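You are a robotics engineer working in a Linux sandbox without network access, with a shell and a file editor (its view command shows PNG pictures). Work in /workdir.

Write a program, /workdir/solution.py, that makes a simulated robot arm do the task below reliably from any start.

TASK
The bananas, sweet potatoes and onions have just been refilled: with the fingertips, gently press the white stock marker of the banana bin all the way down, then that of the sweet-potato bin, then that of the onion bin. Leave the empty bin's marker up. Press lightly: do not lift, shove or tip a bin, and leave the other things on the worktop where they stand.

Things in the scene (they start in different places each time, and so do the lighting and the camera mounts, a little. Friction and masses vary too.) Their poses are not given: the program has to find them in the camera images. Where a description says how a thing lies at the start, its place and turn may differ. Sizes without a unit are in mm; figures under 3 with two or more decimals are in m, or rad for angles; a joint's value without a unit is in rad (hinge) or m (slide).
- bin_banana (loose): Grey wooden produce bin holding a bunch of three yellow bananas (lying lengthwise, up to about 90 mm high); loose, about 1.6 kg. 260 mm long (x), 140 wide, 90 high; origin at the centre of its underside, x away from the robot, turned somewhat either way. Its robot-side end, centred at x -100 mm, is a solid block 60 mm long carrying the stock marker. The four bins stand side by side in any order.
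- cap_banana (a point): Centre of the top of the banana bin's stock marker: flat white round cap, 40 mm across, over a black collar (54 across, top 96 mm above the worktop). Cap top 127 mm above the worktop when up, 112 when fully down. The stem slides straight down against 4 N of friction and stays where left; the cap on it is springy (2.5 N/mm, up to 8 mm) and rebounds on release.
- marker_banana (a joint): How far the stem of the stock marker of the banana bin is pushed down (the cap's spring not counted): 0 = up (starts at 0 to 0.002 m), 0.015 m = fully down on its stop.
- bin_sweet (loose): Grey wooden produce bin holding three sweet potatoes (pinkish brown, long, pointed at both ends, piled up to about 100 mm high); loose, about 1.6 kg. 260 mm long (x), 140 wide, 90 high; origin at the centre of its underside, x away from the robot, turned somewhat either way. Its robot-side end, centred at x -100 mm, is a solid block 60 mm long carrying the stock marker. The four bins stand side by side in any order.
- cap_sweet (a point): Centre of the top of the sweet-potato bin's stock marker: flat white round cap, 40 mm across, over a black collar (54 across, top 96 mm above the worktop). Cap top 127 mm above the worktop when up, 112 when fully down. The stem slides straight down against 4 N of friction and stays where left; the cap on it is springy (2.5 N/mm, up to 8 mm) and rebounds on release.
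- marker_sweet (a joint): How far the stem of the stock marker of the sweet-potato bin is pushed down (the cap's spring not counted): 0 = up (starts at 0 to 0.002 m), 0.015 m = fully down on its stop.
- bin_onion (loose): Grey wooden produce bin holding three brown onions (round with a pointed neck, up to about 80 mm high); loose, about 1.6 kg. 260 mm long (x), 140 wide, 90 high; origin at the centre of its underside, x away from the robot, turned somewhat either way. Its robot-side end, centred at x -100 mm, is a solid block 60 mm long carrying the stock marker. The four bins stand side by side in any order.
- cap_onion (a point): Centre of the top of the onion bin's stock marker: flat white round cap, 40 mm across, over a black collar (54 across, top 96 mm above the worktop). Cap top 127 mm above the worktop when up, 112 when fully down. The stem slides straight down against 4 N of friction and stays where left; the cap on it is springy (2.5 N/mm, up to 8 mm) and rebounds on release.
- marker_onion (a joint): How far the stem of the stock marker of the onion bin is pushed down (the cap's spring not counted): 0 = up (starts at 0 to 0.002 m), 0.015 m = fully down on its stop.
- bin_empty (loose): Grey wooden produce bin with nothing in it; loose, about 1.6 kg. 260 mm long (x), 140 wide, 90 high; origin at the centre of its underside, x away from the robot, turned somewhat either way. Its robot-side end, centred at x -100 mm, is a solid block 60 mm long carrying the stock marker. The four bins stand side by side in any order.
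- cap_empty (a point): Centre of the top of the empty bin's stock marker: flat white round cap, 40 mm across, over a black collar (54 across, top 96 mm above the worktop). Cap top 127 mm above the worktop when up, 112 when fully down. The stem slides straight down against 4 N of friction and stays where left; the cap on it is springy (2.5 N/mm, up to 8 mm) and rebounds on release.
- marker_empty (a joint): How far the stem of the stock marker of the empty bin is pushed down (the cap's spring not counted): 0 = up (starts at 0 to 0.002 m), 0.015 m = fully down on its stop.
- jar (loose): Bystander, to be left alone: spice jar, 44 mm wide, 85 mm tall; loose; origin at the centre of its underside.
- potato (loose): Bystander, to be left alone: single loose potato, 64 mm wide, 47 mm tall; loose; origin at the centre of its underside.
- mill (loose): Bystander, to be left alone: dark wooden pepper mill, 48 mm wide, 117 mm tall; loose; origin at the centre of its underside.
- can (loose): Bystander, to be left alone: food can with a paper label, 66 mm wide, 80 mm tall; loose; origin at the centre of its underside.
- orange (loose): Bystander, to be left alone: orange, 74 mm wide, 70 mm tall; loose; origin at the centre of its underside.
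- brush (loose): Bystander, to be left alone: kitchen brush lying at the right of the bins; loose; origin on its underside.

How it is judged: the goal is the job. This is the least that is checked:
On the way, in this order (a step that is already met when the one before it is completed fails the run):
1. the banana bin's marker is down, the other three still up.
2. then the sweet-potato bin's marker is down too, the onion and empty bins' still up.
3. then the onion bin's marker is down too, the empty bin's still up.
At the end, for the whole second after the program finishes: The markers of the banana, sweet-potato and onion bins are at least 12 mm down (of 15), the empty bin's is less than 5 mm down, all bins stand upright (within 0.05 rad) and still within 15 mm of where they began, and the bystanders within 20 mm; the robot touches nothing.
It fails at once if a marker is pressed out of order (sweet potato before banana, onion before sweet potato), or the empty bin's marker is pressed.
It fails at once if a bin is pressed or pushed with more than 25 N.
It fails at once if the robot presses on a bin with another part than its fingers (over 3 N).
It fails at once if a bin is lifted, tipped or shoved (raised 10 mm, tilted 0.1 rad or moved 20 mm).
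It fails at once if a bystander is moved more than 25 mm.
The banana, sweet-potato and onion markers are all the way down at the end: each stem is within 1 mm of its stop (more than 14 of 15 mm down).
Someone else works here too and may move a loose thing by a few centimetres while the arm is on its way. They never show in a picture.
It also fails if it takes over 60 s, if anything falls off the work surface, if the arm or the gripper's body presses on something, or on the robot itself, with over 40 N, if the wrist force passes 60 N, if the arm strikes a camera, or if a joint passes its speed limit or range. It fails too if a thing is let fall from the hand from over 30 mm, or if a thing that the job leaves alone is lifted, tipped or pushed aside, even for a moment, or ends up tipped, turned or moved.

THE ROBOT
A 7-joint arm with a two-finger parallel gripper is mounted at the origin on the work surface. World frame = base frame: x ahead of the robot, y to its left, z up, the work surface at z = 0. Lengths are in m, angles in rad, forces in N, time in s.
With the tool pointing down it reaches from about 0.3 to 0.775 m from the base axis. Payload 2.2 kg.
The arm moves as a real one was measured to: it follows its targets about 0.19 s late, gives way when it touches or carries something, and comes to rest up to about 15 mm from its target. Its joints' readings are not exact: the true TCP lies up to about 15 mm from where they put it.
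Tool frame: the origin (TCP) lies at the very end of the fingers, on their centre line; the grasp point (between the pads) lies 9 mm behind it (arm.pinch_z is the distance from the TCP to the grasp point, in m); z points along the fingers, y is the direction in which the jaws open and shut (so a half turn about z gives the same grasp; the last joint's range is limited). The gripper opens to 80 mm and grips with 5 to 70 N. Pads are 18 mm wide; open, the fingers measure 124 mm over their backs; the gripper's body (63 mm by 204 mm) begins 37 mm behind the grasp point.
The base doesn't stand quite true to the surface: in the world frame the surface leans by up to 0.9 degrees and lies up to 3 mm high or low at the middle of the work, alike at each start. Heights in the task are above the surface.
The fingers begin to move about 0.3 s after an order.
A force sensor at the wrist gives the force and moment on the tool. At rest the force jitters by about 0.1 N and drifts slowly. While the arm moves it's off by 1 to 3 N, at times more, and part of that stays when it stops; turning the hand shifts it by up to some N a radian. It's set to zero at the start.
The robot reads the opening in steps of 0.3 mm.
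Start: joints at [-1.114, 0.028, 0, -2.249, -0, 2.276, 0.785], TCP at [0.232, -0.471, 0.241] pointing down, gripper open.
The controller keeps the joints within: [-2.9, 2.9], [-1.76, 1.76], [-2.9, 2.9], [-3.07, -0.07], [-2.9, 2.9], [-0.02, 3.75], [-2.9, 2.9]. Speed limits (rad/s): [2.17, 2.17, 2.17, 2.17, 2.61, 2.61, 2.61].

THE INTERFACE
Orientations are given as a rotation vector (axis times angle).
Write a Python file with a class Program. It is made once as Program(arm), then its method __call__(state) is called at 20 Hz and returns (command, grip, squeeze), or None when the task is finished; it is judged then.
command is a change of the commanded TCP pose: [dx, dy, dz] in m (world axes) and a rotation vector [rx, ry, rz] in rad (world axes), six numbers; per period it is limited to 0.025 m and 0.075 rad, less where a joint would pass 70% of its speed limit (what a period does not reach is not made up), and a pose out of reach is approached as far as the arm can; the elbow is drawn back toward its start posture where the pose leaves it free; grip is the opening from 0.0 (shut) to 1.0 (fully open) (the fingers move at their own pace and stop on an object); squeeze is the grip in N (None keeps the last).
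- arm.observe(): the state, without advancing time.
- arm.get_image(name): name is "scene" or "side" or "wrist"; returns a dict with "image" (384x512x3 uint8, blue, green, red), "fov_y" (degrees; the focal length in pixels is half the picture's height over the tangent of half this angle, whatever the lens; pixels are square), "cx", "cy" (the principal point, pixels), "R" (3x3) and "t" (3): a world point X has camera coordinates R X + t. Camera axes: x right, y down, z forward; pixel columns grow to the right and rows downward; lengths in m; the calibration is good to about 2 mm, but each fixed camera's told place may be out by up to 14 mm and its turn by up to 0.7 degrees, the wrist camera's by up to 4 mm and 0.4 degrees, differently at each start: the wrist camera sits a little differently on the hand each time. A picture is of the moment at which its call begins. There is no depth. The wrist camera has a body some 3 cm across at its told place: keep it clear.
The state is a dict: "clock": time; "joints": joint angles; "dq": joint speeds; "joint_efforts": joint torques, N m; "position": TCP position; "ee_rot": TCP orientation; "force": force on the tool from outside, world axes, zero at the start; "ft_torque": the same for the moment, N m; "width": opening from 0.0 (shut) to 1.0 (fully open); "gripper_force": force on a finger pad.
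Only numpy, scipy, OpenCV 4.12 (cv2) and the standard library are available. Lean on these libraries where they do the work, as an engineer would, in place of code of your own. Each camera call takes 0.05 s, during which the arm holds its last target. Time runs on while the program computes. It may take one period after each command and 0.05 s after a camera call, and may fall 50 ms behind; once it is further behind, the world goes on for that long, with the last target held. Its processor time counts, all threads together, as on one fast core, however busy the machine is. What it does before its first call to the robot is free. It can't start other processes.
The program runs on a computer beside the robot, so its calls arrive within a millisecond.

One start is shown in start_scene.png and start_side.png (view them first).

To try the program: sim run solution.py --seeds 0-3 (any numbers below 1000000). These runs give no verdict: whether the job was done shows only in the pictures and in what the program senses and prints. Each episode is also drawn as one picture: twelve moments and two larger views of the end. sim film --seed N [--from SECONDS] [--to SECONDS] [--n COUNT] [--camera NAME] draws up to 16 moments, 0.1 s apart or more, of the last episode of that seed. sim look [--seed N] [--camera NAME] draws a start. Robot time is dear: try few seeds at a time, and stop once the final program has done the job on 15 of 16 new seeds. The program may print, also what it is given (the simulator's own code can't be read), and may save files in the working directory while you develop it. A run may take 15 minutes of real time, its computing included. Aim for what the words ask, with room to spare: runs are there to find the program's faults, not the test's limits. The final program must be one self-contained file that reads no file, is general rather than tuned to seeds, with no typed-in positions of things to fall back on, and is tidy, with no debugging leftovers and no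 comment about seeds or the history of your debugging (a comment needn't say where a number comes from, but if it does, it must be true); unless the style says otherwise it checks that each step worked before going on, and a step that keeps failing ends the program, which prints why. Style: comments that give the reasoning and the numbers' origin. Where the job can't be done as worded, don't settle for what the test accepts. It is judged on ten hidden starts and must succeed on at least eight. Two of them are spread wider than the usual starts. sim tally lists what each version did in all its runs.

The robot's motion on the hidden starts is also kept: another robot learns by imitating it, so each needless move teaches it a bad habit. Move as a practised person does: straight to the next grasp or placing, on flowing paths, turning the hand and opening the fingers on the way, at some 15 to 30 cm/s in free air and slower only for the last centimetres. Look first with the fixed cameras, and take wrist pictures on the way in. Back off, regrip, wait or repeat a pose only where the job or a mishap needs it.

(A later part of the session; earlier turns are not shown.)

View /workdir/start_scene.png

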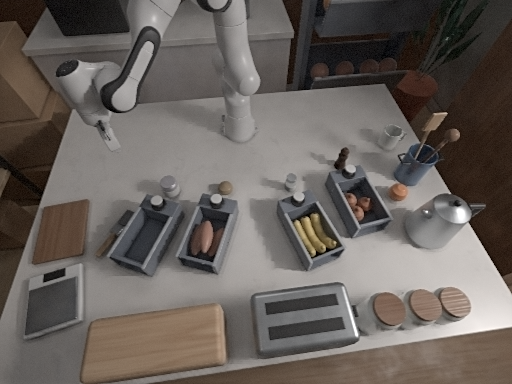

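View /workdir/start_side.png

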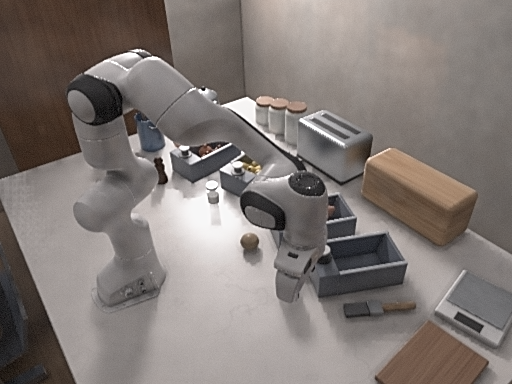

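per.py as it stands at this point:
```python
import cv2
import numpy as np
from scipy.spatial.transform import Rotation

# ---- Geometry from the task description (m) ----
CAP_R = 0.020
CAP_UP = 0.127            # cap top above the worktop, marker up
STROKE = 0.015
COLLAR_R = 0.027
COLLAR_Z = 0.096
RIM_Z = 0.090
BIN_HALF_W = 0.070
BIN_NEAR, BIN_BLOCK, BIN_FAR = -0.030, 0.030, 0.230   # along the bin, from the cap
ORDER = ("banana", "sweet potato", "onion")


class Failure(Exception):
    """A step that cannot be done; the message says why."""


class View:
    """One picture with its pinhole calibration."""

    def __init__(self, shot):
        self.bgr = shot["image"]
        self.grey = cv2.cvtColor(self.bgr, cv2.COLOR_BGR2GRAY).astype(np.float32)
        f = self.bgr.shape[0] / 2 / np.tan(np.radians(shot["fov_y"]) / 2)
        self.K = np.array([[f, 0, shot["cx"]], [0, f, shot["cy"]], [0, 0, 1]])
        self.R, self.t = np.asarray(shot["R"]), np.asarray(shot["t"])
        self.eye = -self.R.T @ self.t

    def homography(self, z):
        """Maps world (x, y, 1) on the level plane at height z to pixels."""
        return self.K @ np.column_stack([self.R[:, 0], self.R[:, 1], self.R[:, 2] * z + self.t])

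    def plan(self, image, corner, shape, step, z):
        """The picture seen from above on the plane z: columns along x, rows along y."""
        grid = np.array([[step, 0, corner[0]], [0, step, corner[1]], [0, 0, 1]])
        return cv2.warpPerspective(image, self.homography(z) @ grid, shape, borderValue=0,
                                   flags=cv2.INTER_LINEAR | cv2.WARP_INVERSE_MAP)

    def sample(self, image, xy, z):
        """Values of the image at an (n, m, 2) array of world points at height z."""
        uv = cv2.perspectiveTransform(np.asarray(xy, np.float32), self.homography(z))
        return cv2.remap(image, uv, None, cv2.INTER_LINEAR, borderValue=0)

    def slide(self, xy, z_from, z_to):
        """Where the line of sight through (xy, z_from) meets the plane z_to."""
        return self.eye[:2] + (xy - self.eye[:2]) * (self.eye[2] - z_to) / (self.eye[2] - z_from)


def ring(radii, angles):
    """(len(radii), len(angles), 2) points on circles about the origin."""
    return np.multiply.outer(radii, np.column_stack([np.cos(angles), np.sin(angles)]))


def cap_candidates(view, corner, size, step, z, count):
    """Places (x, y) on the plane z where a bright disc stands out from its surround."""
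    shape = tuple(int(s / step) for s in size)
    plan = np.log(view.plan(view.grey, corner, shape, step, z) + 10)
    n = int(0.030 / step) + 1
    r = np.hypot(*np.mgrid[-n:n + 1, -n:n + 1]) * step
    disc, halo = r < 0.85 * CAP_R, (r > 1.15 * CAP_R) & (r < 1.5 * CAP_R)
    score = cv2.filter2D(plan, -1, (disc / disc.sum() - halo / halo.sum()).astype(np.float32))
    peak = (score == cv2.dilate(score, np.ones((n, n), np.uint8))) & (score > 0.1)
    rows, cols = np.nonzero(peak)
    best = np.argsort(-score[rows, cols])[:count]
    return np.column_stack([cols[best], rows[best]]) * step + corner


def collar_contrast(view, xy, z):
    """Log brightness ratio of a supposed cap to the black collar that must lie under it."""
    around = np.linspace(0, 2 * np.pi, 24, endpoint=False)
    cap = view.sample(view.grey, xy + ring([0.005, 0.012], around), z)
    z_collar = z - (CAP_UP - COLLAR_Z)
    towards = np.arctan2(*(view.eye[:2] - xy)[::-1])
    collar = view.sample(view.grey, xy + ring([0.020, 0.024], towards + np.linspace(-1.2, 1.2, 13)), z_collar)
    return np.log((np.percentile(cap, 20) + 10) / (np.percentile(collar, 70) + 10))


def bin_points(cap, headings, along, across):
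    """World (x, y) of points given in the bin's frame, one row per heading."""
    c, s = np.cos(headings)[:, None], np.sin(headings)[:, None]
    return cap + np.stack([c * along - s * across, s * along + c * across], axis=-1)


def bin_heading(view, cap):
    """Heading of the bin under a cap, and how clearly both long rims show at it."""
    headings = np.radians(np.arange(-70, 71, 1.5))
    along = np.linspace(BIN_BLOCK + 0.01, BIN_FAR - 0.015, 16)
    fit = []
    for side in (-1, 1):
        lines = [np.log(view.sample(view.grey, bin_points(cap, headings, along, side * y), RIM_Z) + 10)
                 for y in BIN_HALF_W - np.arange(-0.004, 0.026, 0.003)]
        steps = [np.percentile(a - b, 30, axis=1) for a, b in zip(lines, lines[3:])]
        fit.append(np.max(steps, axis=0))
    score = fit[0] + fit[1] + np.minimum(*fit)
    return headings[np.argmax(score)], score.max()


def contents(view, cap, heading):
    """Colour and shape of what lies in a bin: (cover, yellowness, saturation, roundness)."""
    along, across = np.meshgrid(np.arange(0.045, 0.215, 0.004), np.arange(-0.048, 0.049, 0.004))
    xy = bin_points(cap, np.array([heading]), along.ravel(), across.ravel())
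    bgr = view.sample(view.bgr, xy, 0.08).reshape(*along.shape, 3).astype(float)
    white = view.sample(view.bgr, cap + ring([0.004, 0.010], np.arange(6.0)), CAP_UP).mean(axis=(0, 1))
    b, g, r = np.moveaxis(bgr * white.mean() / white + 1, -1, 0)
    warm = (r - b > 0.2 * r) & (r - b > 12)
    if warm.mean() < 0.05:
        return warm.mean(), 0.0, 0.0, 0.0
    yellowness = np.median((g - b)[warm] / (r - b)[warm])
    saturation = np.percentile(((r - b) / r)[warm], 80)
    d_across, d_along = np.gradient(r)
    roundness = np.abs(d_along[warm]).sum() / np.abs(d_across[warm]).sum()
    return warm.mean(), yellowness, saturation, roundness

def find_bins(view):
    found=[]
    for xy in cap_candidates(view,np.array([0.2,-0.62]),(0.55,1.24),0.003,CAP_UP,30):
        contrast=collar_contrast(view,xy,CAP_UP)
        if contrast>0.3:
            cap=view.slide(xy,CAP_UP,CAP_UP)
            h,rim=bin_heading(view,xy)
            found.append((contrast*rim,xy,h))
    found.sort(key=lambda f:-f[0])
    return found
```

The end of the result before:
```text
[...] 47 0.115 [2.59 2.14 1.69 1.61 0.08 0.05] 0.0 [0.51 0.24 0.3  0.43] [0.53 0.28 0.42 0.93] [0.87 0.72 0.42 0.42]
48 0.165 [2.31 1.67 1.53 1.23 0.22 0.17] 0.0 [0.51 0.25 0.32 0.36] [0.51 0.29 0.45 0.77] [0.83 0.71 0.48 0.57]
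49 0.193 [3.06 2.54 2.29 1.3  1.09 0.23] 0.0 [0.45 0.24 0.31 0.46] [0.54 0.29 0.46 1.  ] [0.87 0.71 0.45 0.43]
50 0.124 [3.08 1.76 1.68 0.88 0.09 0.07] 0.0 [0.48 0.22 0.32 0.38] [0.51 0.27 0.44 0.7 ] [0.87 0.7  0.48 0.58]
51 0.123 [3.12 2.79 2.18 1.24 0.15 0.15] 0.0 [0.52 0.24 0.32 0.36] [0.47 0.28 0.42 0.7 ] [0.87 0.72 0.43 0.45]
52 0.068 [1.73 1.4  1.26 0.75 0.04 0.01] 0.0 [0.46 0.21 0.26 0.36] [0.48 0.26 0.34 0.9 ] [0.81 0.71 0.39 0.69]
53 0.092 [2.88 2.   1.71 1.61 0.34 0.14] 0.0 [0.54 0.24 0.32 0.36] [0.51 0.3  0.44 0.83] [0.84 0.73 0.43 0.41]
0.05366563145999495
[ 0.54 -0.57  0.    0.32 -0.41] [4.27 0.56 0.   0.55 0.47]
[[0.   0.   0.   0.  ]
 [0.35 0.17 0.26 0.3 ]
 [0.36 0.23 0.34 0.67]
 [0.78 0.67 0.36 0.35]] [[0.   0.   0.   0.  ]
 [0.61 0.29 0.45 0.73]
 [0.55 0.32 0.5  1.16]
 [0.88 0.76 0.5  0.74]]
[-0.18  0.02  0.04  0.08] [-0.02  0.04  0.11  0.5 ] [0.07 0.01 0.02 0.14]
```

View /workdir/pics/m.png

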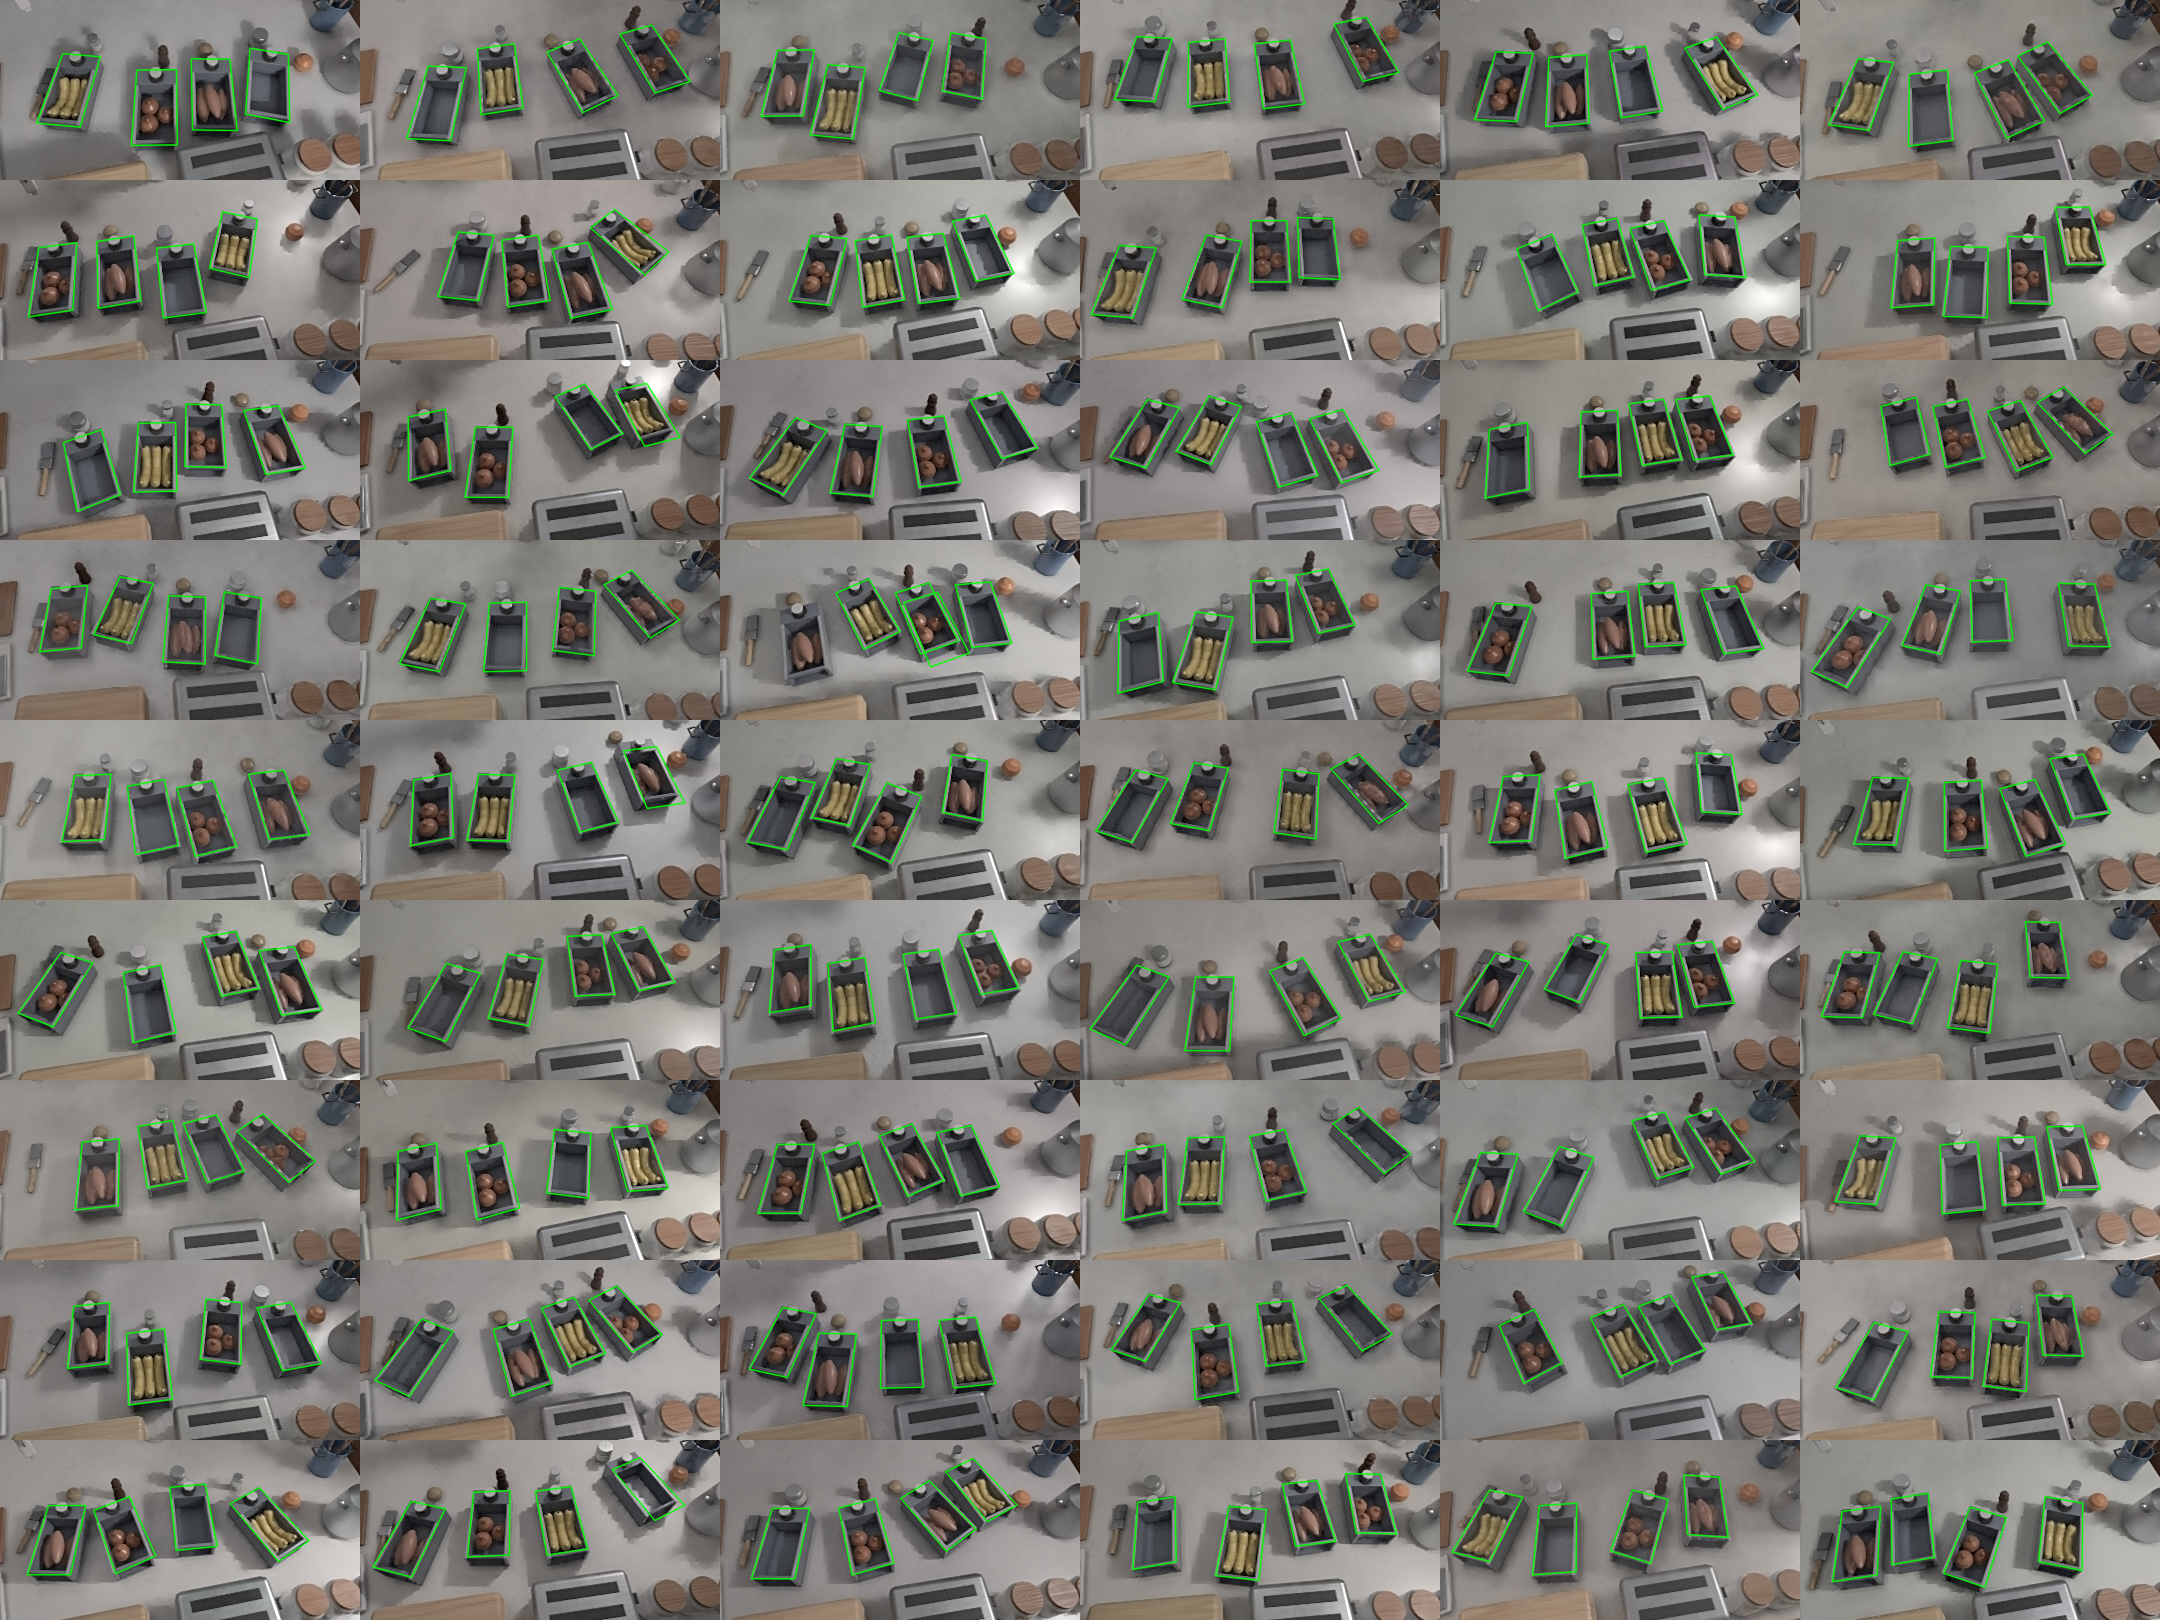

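```bash
cd /workdir; cat > t2.py <<'E'
from per import *
import pickle,glob,time
ds=[pickle.load(open(f,'rb'))['scene'] for f in sorted(glob.glob('data/p*.pkl'))]
nom=dict(ds[5])
shots=ds+[dict(nom,image=cv2.imread(f)) for f in sorted(glob.glob('looks/*.png'))]
np.set_printoptions(precision=2,suppress=True,linewidth=200)
T=[];F=[]
for k,s in enumerate(shots):
    v=View(s);r=find_bins(v)
    wt=np.median(v.plan(v.grey,(0.2,-0.5),(50,100),0.01,0))
    for i,(a,xy,h) in enumerate(r):
        if a<0.3: continue
        cap=v.sample(v.grey,xy+ring([0.005,0.012],np.linspace(0,6.28,24)),CAP_UP)
        c=np.percentile(cap,20)
        al,ac=np.meshgrid([-0.015,0,0.015],[-0.055,-0.045,0.045,0.055])
        bl=v.sample(v.grey,bin_points(xy,np.array([h]),al.ravel(),ac.ravel()),RIM_Z)
        row=[k,a,c/wt,cap.std()/cap.mean(),np.log((c+10)/(np.percentile(bl,70)+10))]
        (T if (i<4)!=(k==20 and i in(3,4)) else F).append(row)
T=np.array(T);print(T.min(0),T.max(0),np.percentile(T,5,axis=0));print(np.array(F))
E
python3 t2.py
```

```text
[ 0.    0.54  0.79  0.01 -0.01] [53.    4.27  1.71  0.13  0.56] [2.   1.   1.15 0.01 0.35]
[[ 0.    0.43  0.74  0.06 -0.  ]
 [ 0.    0.31  0.8   0.16  0.12]
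 [ 6.    0.48  0.96  0.07 -0.28]
 [ 6.    0.36  0.98  0.1  -0.33]
 [ 7.    0.39  0.87  0.05 -0.32]
 [ 8.    0.69  0.98  0.12 -0.12]
 [ 8.    0.48  1.19  0.04 -0.01]
 [10.    1.3   0.92  0.07 -0.35]
 [11.    0.65  0.68  0.2  -0.07]
 [13.    1.09  1.86  0.02  0.18]
 [13.    0.39  2.34  0.01  0.24]
 [20.    2.07  1.66  0.03  0.44]
 [20.    0.72  0.81  0.11  0.12]
 [22.    0.4   0.8   0.07  0.06]
 [26.    0.63  1.39  0.02 -0.01]
 [34.    0.35  1.06  0.04  0.07]
 [43.    0.39  1.1   0.03 -0.07]
 [49.    1.09  1.64  0.03  0.38]
 [53.    0.34  1.26  0.02  0.13]]
```

```bash
cd /workdir; cat > t3.py <<'E'
from per import *
import pickle,glob
ims=[];w=[]
for f in sorted(glob.glob('data/p*.pkl')):
    d=pickle.load(open(f,'rb'));v=View(d['scene'])
    print(np.round([xy for a,xy,h in find_bins(v)[:4]],3).tolist())
    p=v.plan(v.bgr,(0.1,0.2),(300,350),0.002,0.13)
    for x in np.arange(0.1,0.7,0.1): cv2.line(p,(int((x-.1)/.002),0),(int((x-.1)/.002),350),(0,255,0))
    for y in np.arange(0.2,0.9,0.1): cv2.line(p,(0,int((y-.2)/.002)),(300,int((y-.2)/.002)),(0,255,0))
    ims.append(p)
    v=View(d['wrist']);w.append(cv2.resize(v.bgr[150:290,0:150],(300,280),interpolation=cv2.INTER_CUBIC))
cv2.imwrite('pics/m.png',np.vstack([np.hstack(ims),np.hstack(w)]))
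E
python3 t3.py
```

View /workdir/pics/m.png

```text
[[0.536, 0.142], [0.545, -0.056], [0.542, 0.358], [0.434, -0.32]]
[[0.473, 0.136], [0.446, -0.128], [0.512, -0.314], [0.437, 0.427]]
[[0.428, 0.313], [0.404, 0.103], [0.407, -0.356], [0.503, -0.17]]
[[0.461, 0.079], [0.404, 0.409], [0.419, -0.17], [0.374, -0.377]]
[[0.482, -0.17], [0.479, 0.058], [0.44, -0.371], [0.488, 0.349]]
[[0.518, 0.097], [0.464, 0.271], [0.509, -0.146], [0.428, -0.35]]
```

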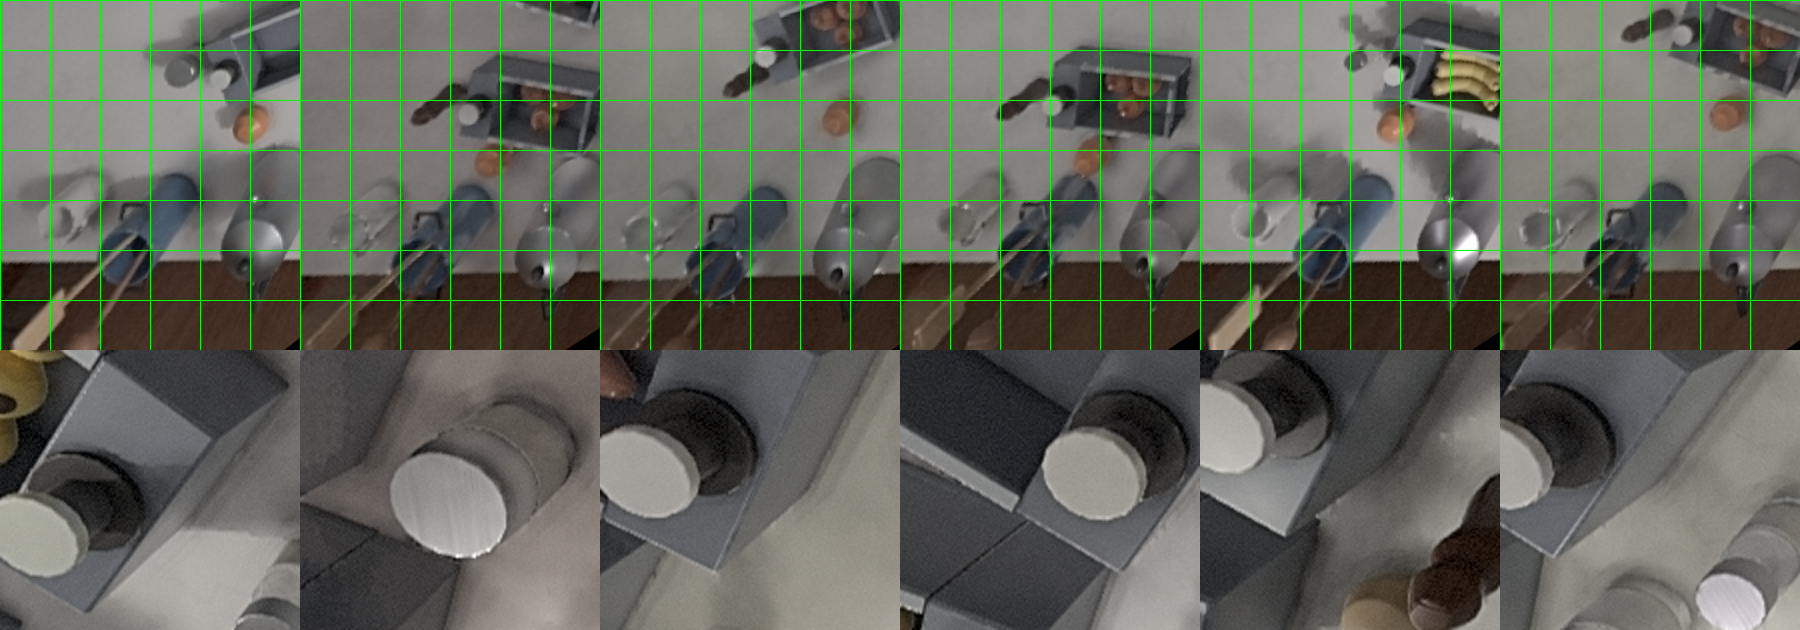

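```bash
cd /workdir; python3 - <<'E'
s=open('per.py').read()
s=s[:s.index('def find_bins')]+'''
def find_bins(view):
    found = []
    for xy in cap_candidates(view, np.array([0.2, -0.62]), (0.55, 1.24), 0.003, CAP_UP, 30):
        contrast = collar_contrast(view, xy, CAP_UP)
        if contrast > 0.3:
            heading, rim = bin_heading(view, xy)
            along, across = np.meshgrid([-0.015, 0, 0.015], [-0.055, -0.045, 0.045, 0.055])
            block = view.sample(view.grey, bin_points(xy, np.array([heading]), along.ravel(), across.ravel()), RIM_Z)
            cap = view.sample(view.grey, xy + ring([0.005, 0.012], np.arange(6.0)), CAP_UP)
            found.append((contrast * rim * np.log((np.percentile(cap, 20) + 10) / (np.percentile(block, 70) + 10)), xy, heading))
    bins = []
    for score, xy, heading in sorted(found, key=lambda f: -f[0]):
        if len(bins) < 4 and all(np.linalg.norm(xy - b[0]) > 0.11 for b in bins):
            bins.append((xy, heading))
    looks = np.array([contents(view, *b) for b in bins])
    rest = list(np.argsort(looks[:, 0]))
    empty = rest.pop(0)
    rest.sort(key=lambda i: looks[i, 1])
    banana = rest.pop()
    sweet, onion = sorted(rest, key=lambda i: looks[i, 1:] @ [1 / .04, 1 / .11, 1 / .5])
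    return {n: np.append(bins[i][0], CAP_UP) for n, i in zip(ORDER + ("empty",), (banana, sweet, onion, empty))}


def fit_cap(view, xy, z):
    angles = np.linspace(0, 2 * np.pi, 48, endpoint=False)
    radii = np.arange(0.008, 0.030, 0.00025)
    rays = cv2.GaussianBlur(view.sample(view.grey, xy + ring(radii, angles), z), (1, 7), 0)
    level = np.median(rays[:12])
    off = np.abs(rays - level) > 0.07 * level
    first = off.argmax(axis=0)
    slope = np.abs(np.gradient(rays, axis=0))
    index = np.arange(len(radii))[:, None]
    edge = np.argmax(slope * ((index >= first - 1) & (index <= first + 3)), axis=0)
    points = (radii[edge, None] * ring(1.0, angles))[off.any(axis=0) & (first > 0)]
    if len(points) < 24:
        return None
    A = np.column_stack([2 * points, np.ones(len(points))])
    b = (points ** 2).sum(axis=1)
    n = len(points)
    triples = np.concatenate([(np.arange(n)[:, None] + [0, k, 2 * k]) % n for k in (n // 3, n // 5)])
    circles = (np.linalg.pinv(A[triples]) @ b[triples, None])[..., 0]
    def misfit(c):
        r = np.sqrt(c[..., 2:] + (c[..., :2] ** 2).sum(axis=-1, keepdims=True))
        return np.abs(np.linalg.norm(points - c[..., None, :2], axis=-1) - r)
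    circle = circles[np.minimum(misfit(circles), 0.0008).sum(axis=1).argmin()]
    for _ in range(2):
        good = misfit(circle) < 0.0007
        circle = np.linalg.lstsq(A[good], b[good], rcond=None)[0]
    radius = np.sqrt(circle[2] + circle[:2] @ circle[:2])
    top = view.eye[2] - (view.eye[2] - z) * CAP_R / radius
    return np.append(view.slide(xy + circle[:2], z, top), top), good.sum() / len(angles)


def spot_cap(view, guess, reach=0.075, log=None):
    z = guess[2]
    best = None
    for xy in cap_candidates(view, guess[:2] - reach - 0.03, (2 * reach + 0.06,) * 2, 0.002, z, 4):
        if np.linalg.norm(xy - guess[:2]) > reach:
            continue
        fit = fit_cap(view, xy, z)
        if fit is None:
            continue
        cap, support = fit
        contrast = collar_contrast(view, cap[:2], cap[2])
        if log is not None: log.append((cap, support, contrast))
        if support > 0.55 and abs(cap[2] - z) < 0.03 and contrast > 0.4 and (best is None or support * contrast > best[0]):
            best = support * contrast, cap
    return None if best is None else best[1]


PERIOD = 0.05
LAG = 0.19


def limit(v, size):
    n = np.linalg.norm(v)
    return v if n <= size else v * size / n


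def pointing_down(yaw):
    return Rotation.from_euler("xz", [np.pi, yaw])


class Program:
    def __init__(self, arm):
        self.arm = arm
        self.script = self.run()
        self.state = None
        self.phase = ''

    def __call__(self, state):
        self.state = state
        try:
            return next(self.script, None)
        except Failure as why:
            print("Stopped:", why)

    def step(self, velocity, accel=1.0, trim=(1, 1, 1)):
        now = self.arm.observe()["clock"]
        dt = float(np.clip(now - self.times[-1], PERIOD, 2 * PERIOD))
        self.vel += limit(velocity - self.vel, accel * dt)
        past = np.array([np.interp(self.state["clock"] - LAG, self.times[-12:], c) for c in np.transpose(self.path[-12:])])
        self.trim = limit(self.trim + 2.0 * dt * np.array(trim) * limit(past - self.state["position"], 0.01), 0.025)
        self.ref = self.ref + limit(self.vel * dt, 0.023)
        self.times.append(now)
        self.path.append(self.ref)
        move = limit(self.ref + self.trim - self.sent, 0.025)
        self.sent = self.sent + move
        turn = limit((pointing_down(np.arctan2(self.ref[1], self.ref[0])) * self.turn.inv()).as_rotvec(), 0.07)
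        self.turn = Rotation.from_rotvec(turn) * self.turn
        return np.concatenate([move, turn]), 0.0, 20.0

    def approach(self, name):
        self.phase = 'go'
        cap = self.caps[name] + self.offset
        seen = 0
        last = -1
        begin = self.state["clock"]
        while True:
            tcp = self.state["position"]
            if self.state["clock"] - begin > 8: raise Failure("timeout")
            if np.linalg.norm(tcp[:2] - cap[:2]) < 0.12 and tcp[2] - cap[2] > 0.025 and self.state["clock"] - last > 0.17:
                last = self.state["clock"]
                found = spot_cap(View(self.arm.get_image("wrist")), cap)
                print(name, round(last,2), tcp.round(4), None if found is None else found.round(4))
                if found is not None:
                    cap, seen = found, seen + 1
            gap = cap[:2] - self.ref[:2]
            d = np.linalg.norm(gap)
            height = self.ref[2] - cap[2]
            want = 0.010 + 0.065 * (1 - np.exp(-d / 0.02)) if seen else 0.075
            speed = min(0.27, np.sqrt(2 * 0.45 * d), 6 * d)
            if d > 0.05:
                speed *= np.clip((height + 0.005) / 0.045, 0, 1)
            vz = np.clip(6 * (want - height) - 0.025 * (d < 0.005 and seen > 0), -0.04 if d > 0.15 else -0.12, 0.16)
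            if seen and height < 0.012 and d < 0.003:
                self.offset = cap - self.caps[name]
                return cap
            yield self.step(np.append(gap / max(d, 1e-6) * speed, vz))

    def press(self, cap):
        self.phase = 'press'
        base = []
        while True:
            tcp, fz = self.state["position"], self.state["force"][2]
            if tcp[2] > cap[2] + 0.006 or not base:
                base.append(fz)
            f = fz - np.mean(base[-3:])
            if f > 10 or tcp[2] < cap[2] - 0.03:
                break
            v = np.clip(0.004 * (12 - f), 0.008, 0.025)
            yield self.step(np.append(4 * (cap[:2] - self.ref[:2]), -v), trim=(1, 1, 0))
        print('pressed', f, tcp - cap, self.trim)

    def run(self):
        self.ref = np.array(self.state["position"])
        self.sent = self.ref.copy()
        self.turn = Rotation.from_rotvec(self.state["ee_rot"])
        self.vel, self.trim, self.offset = np.zeros((3, 3))
        self.caps = find_bins(View(self.arm.get_image("scene")))
        print(self.caps)
        self.times, self.path = [self.arm.observe()["clock"]], [self.ref]
        for name in ORDER:
            cap = yield from self.approach(name)
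            yield from self.press(cap)
            self.phase = 'up'
            while self.ref[2] < cap[2] - 0.005:
                yield self.step(np.array([0, 0, 0.15]), trim=(1, 1, 0))
        for _ in range(20):
            yield self.step(np.array([0, 0, min(0.15, 6 * (cap[2] + 0.05 - self.ref[2]))]))
        self.arm.get_image("wrist")
'''
open('solution.py','w').write(s)
E
cat > wrap.txt <<'E'

import pickle, os, time
_P = Program
class _Arm:
    def __init__(s, arm, log): s.a, s.log = arm, log; s.pinch_z = arm.pinch_z
    def observe(s): return s.a.observe()
    def get_image(s, n):
        st = s.a.observe(); im = s.a.get_image(n); s.log['im'].append((n, st, im)); return im
class Program(_P):
    def __init__(s, arm):
        s.log = {'im': [], 'st': []}; super().__init__(_Arm(arm, s.log))
    def __call__(s, st):
        t = time.process_time()
        r = super().__call__(st)
        m = getattr(s, 'motion', s)
        s.log['st'].append(dict(st, cpu=time.process_time()-t, ref=np.array(getattr(m,'ref',np.zeros(3))), sent=np.array(getattr(m,'sent',np.zeros(3)))))
        if r is None:
            f = 'data/r%d_%d.pkl' % (time.time(), os.getpid()); pickle.dump(s.log, open(f, 'wb')); print(f)
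        return r
E
cat solution.py wrap.txt > dev.py; sim run dev.py --seeds 0-1
```

```text
seed 0: ran (14.75 s)
  peaks (forces smoothed over 0.04 s; joint_speed as a share of its limit): {'wrist_N': 12.27, 'joint_speed': 0.3}
  printed:
    {'banana': array([ 0.503, -0.17 ,  0.127]), 'sweet potato': array([ 0.407, -0.356,  0.127]), 'onion': array([0.428, 0.313, 0.127]), 'empty': array([0.404, 0.103, 0.127])}
    banana 1.4 [ 0.4223 -0.2465  0.2071] [ 0.5089 -0.1768  0.1224]
    banana 1.6 [ 0.453  -0.208   0.2053] [ 0.5093 -0.1807  0.1257]
    banana 1.8 [ 0.4849 -0.1825  0.199 ] [ 0.5099 -0.1819  0.1279]
    banana 2.0 [ 0.5083 -0.171   0.1812] [ 0.5088 -0.1822  0.1267]
    banana 2.2 [ 0.5144 -0.1741  0.1524] None
    pressed 10.259553365339082 [ 0.00463967  0.00167829 -0.01533189] [-0.00272938 -0.00708351 -0.00906637]
    sweet potato 4.55 [ 0.4679 -0.2726  0.1838] [ 0.4158 -0.3675  0.1313]
    sweet potato 4.75 [ 0.4385 -0.3166  0.1982] None
    sweet potato 4.95 [ 0.4165 -0.3504  0.2023] [ 0.4138 -0.365   0.1282]
    sweet potato 5.15 [ 0.4033 -0.3674  0.1924] [ 0.4128 -0.3633  0.1262]
    sweet potato 5.35 [ 0.4037 -0.3686  0.1671] None
    pressed 10.233837153822178 [-0.00032964 -0.00096324 -0.01357558] [ 0.01185384  0.0029141  -0.00391512]
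    onion 9.9 [0.4214 0.1934 0.2084] None
    onion 10.1 [0.4266 0.243  0.2061] [0.4481 0.2993 0.1286]
    onion 10.3 [0.4324 0.2864 0.2021] [0.4495 0.2993 0.1301]
    onion 10.5 [0.442  0.31   0.1872] [0.4489 0.297  0.1275]
    onion 10.7 [0.4501 0.3077 0.1593] None
    pressed 10.063129101725709 [ 0.00409101  0.00526091 -0.01507158] [-0.00579722 -0.00522261 -0.01016611]
    data/r1799216856_4172.pkl
seed 1: ran (13.35 s)
  peaks (forces smoothed over 0.04 s; joint_speed as a share of its limit): {'wrist_N': 13.13, 'joint_speed': 0.26}
  printed:
    {'banana': array([ 0.434, -0.32 ,  0.127]), 'sweet potato': array([0.536, 0.142, 0.127]), 'onion': array([ 0.545, -0.056,  0.127]), 'empty': array([0.542, 0.358, 0.127])}
    banana 0.85 [ 0.3483 -0.3823  0.2191] [ 0.413  -0.3247  0.1216]
    banana 1.05 [ 0.3862 -0.3484  0.2037] [ 0.4121 -0.3269  0.124 ]
    banana 1.25 [ 0.4105 -0.3258  0.1848] None
    banana 1.45 [ 0.4178 -0.3209  0.1594] None
    pressed 10.462083047668344 [ 0.00318772  0.00214373 -0.01150857] [-0.00606478 -0.00691738 -0.01121829]
    sweet potato 4.8 [0.4794 0.0238 0.2009] None
    sweet potato 5.0 [0.4895 0.0744 0.206 ] [0.5267 0.1441 0.1248]
    sweet potato 5.2 [0.502  0.1162 0.2054] [0.5281 0.1426 0.1274]
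    sweet potato 5.4 [0.5162 0.1454 0.1933] [0.5284 0.142  0.1279]
    sweet potato 5.6 [0.5238 0.1506 0.1662] [0.5285 0.1426 0.1289]
    pressed 10.087566499110334 [ 0.00193119  0.00309659 -0.01729371] [ 0.00221763 -0.0029568  -0.00719876]
    onion 8.1 [0.5451 0.0534 0.1873] None
    onion 8.3 [ 0.5428 -0.0022  0.2021] [ 0.533  -0.0643  0.1235]
    onion 8.5 [ 0.5379 -0.0444  0.2022] [ 0.5351 -0.0607  0.1272]
    onion 8.7 [ 0.5267 -0.0686  0.1895] [ 0.5342 -0.0597  0.1262]
    onion 8.9 [ 0.5246 -0.0694  0.1647] [ 0.5323 -0.0589  0.1242]
    pressed 10.29905394310687 [-0.00158546 -0.00145793 -0.01277176] [ 0.01102741  0.00978922 -0.00513925]
    data/r1799216853_4173.pkl
seed 0 drawn, picture: /workdir/pics/film_8_0.png
seed 1 drawn, picture: /workdir/pics/film_8_1.png
2 run
```

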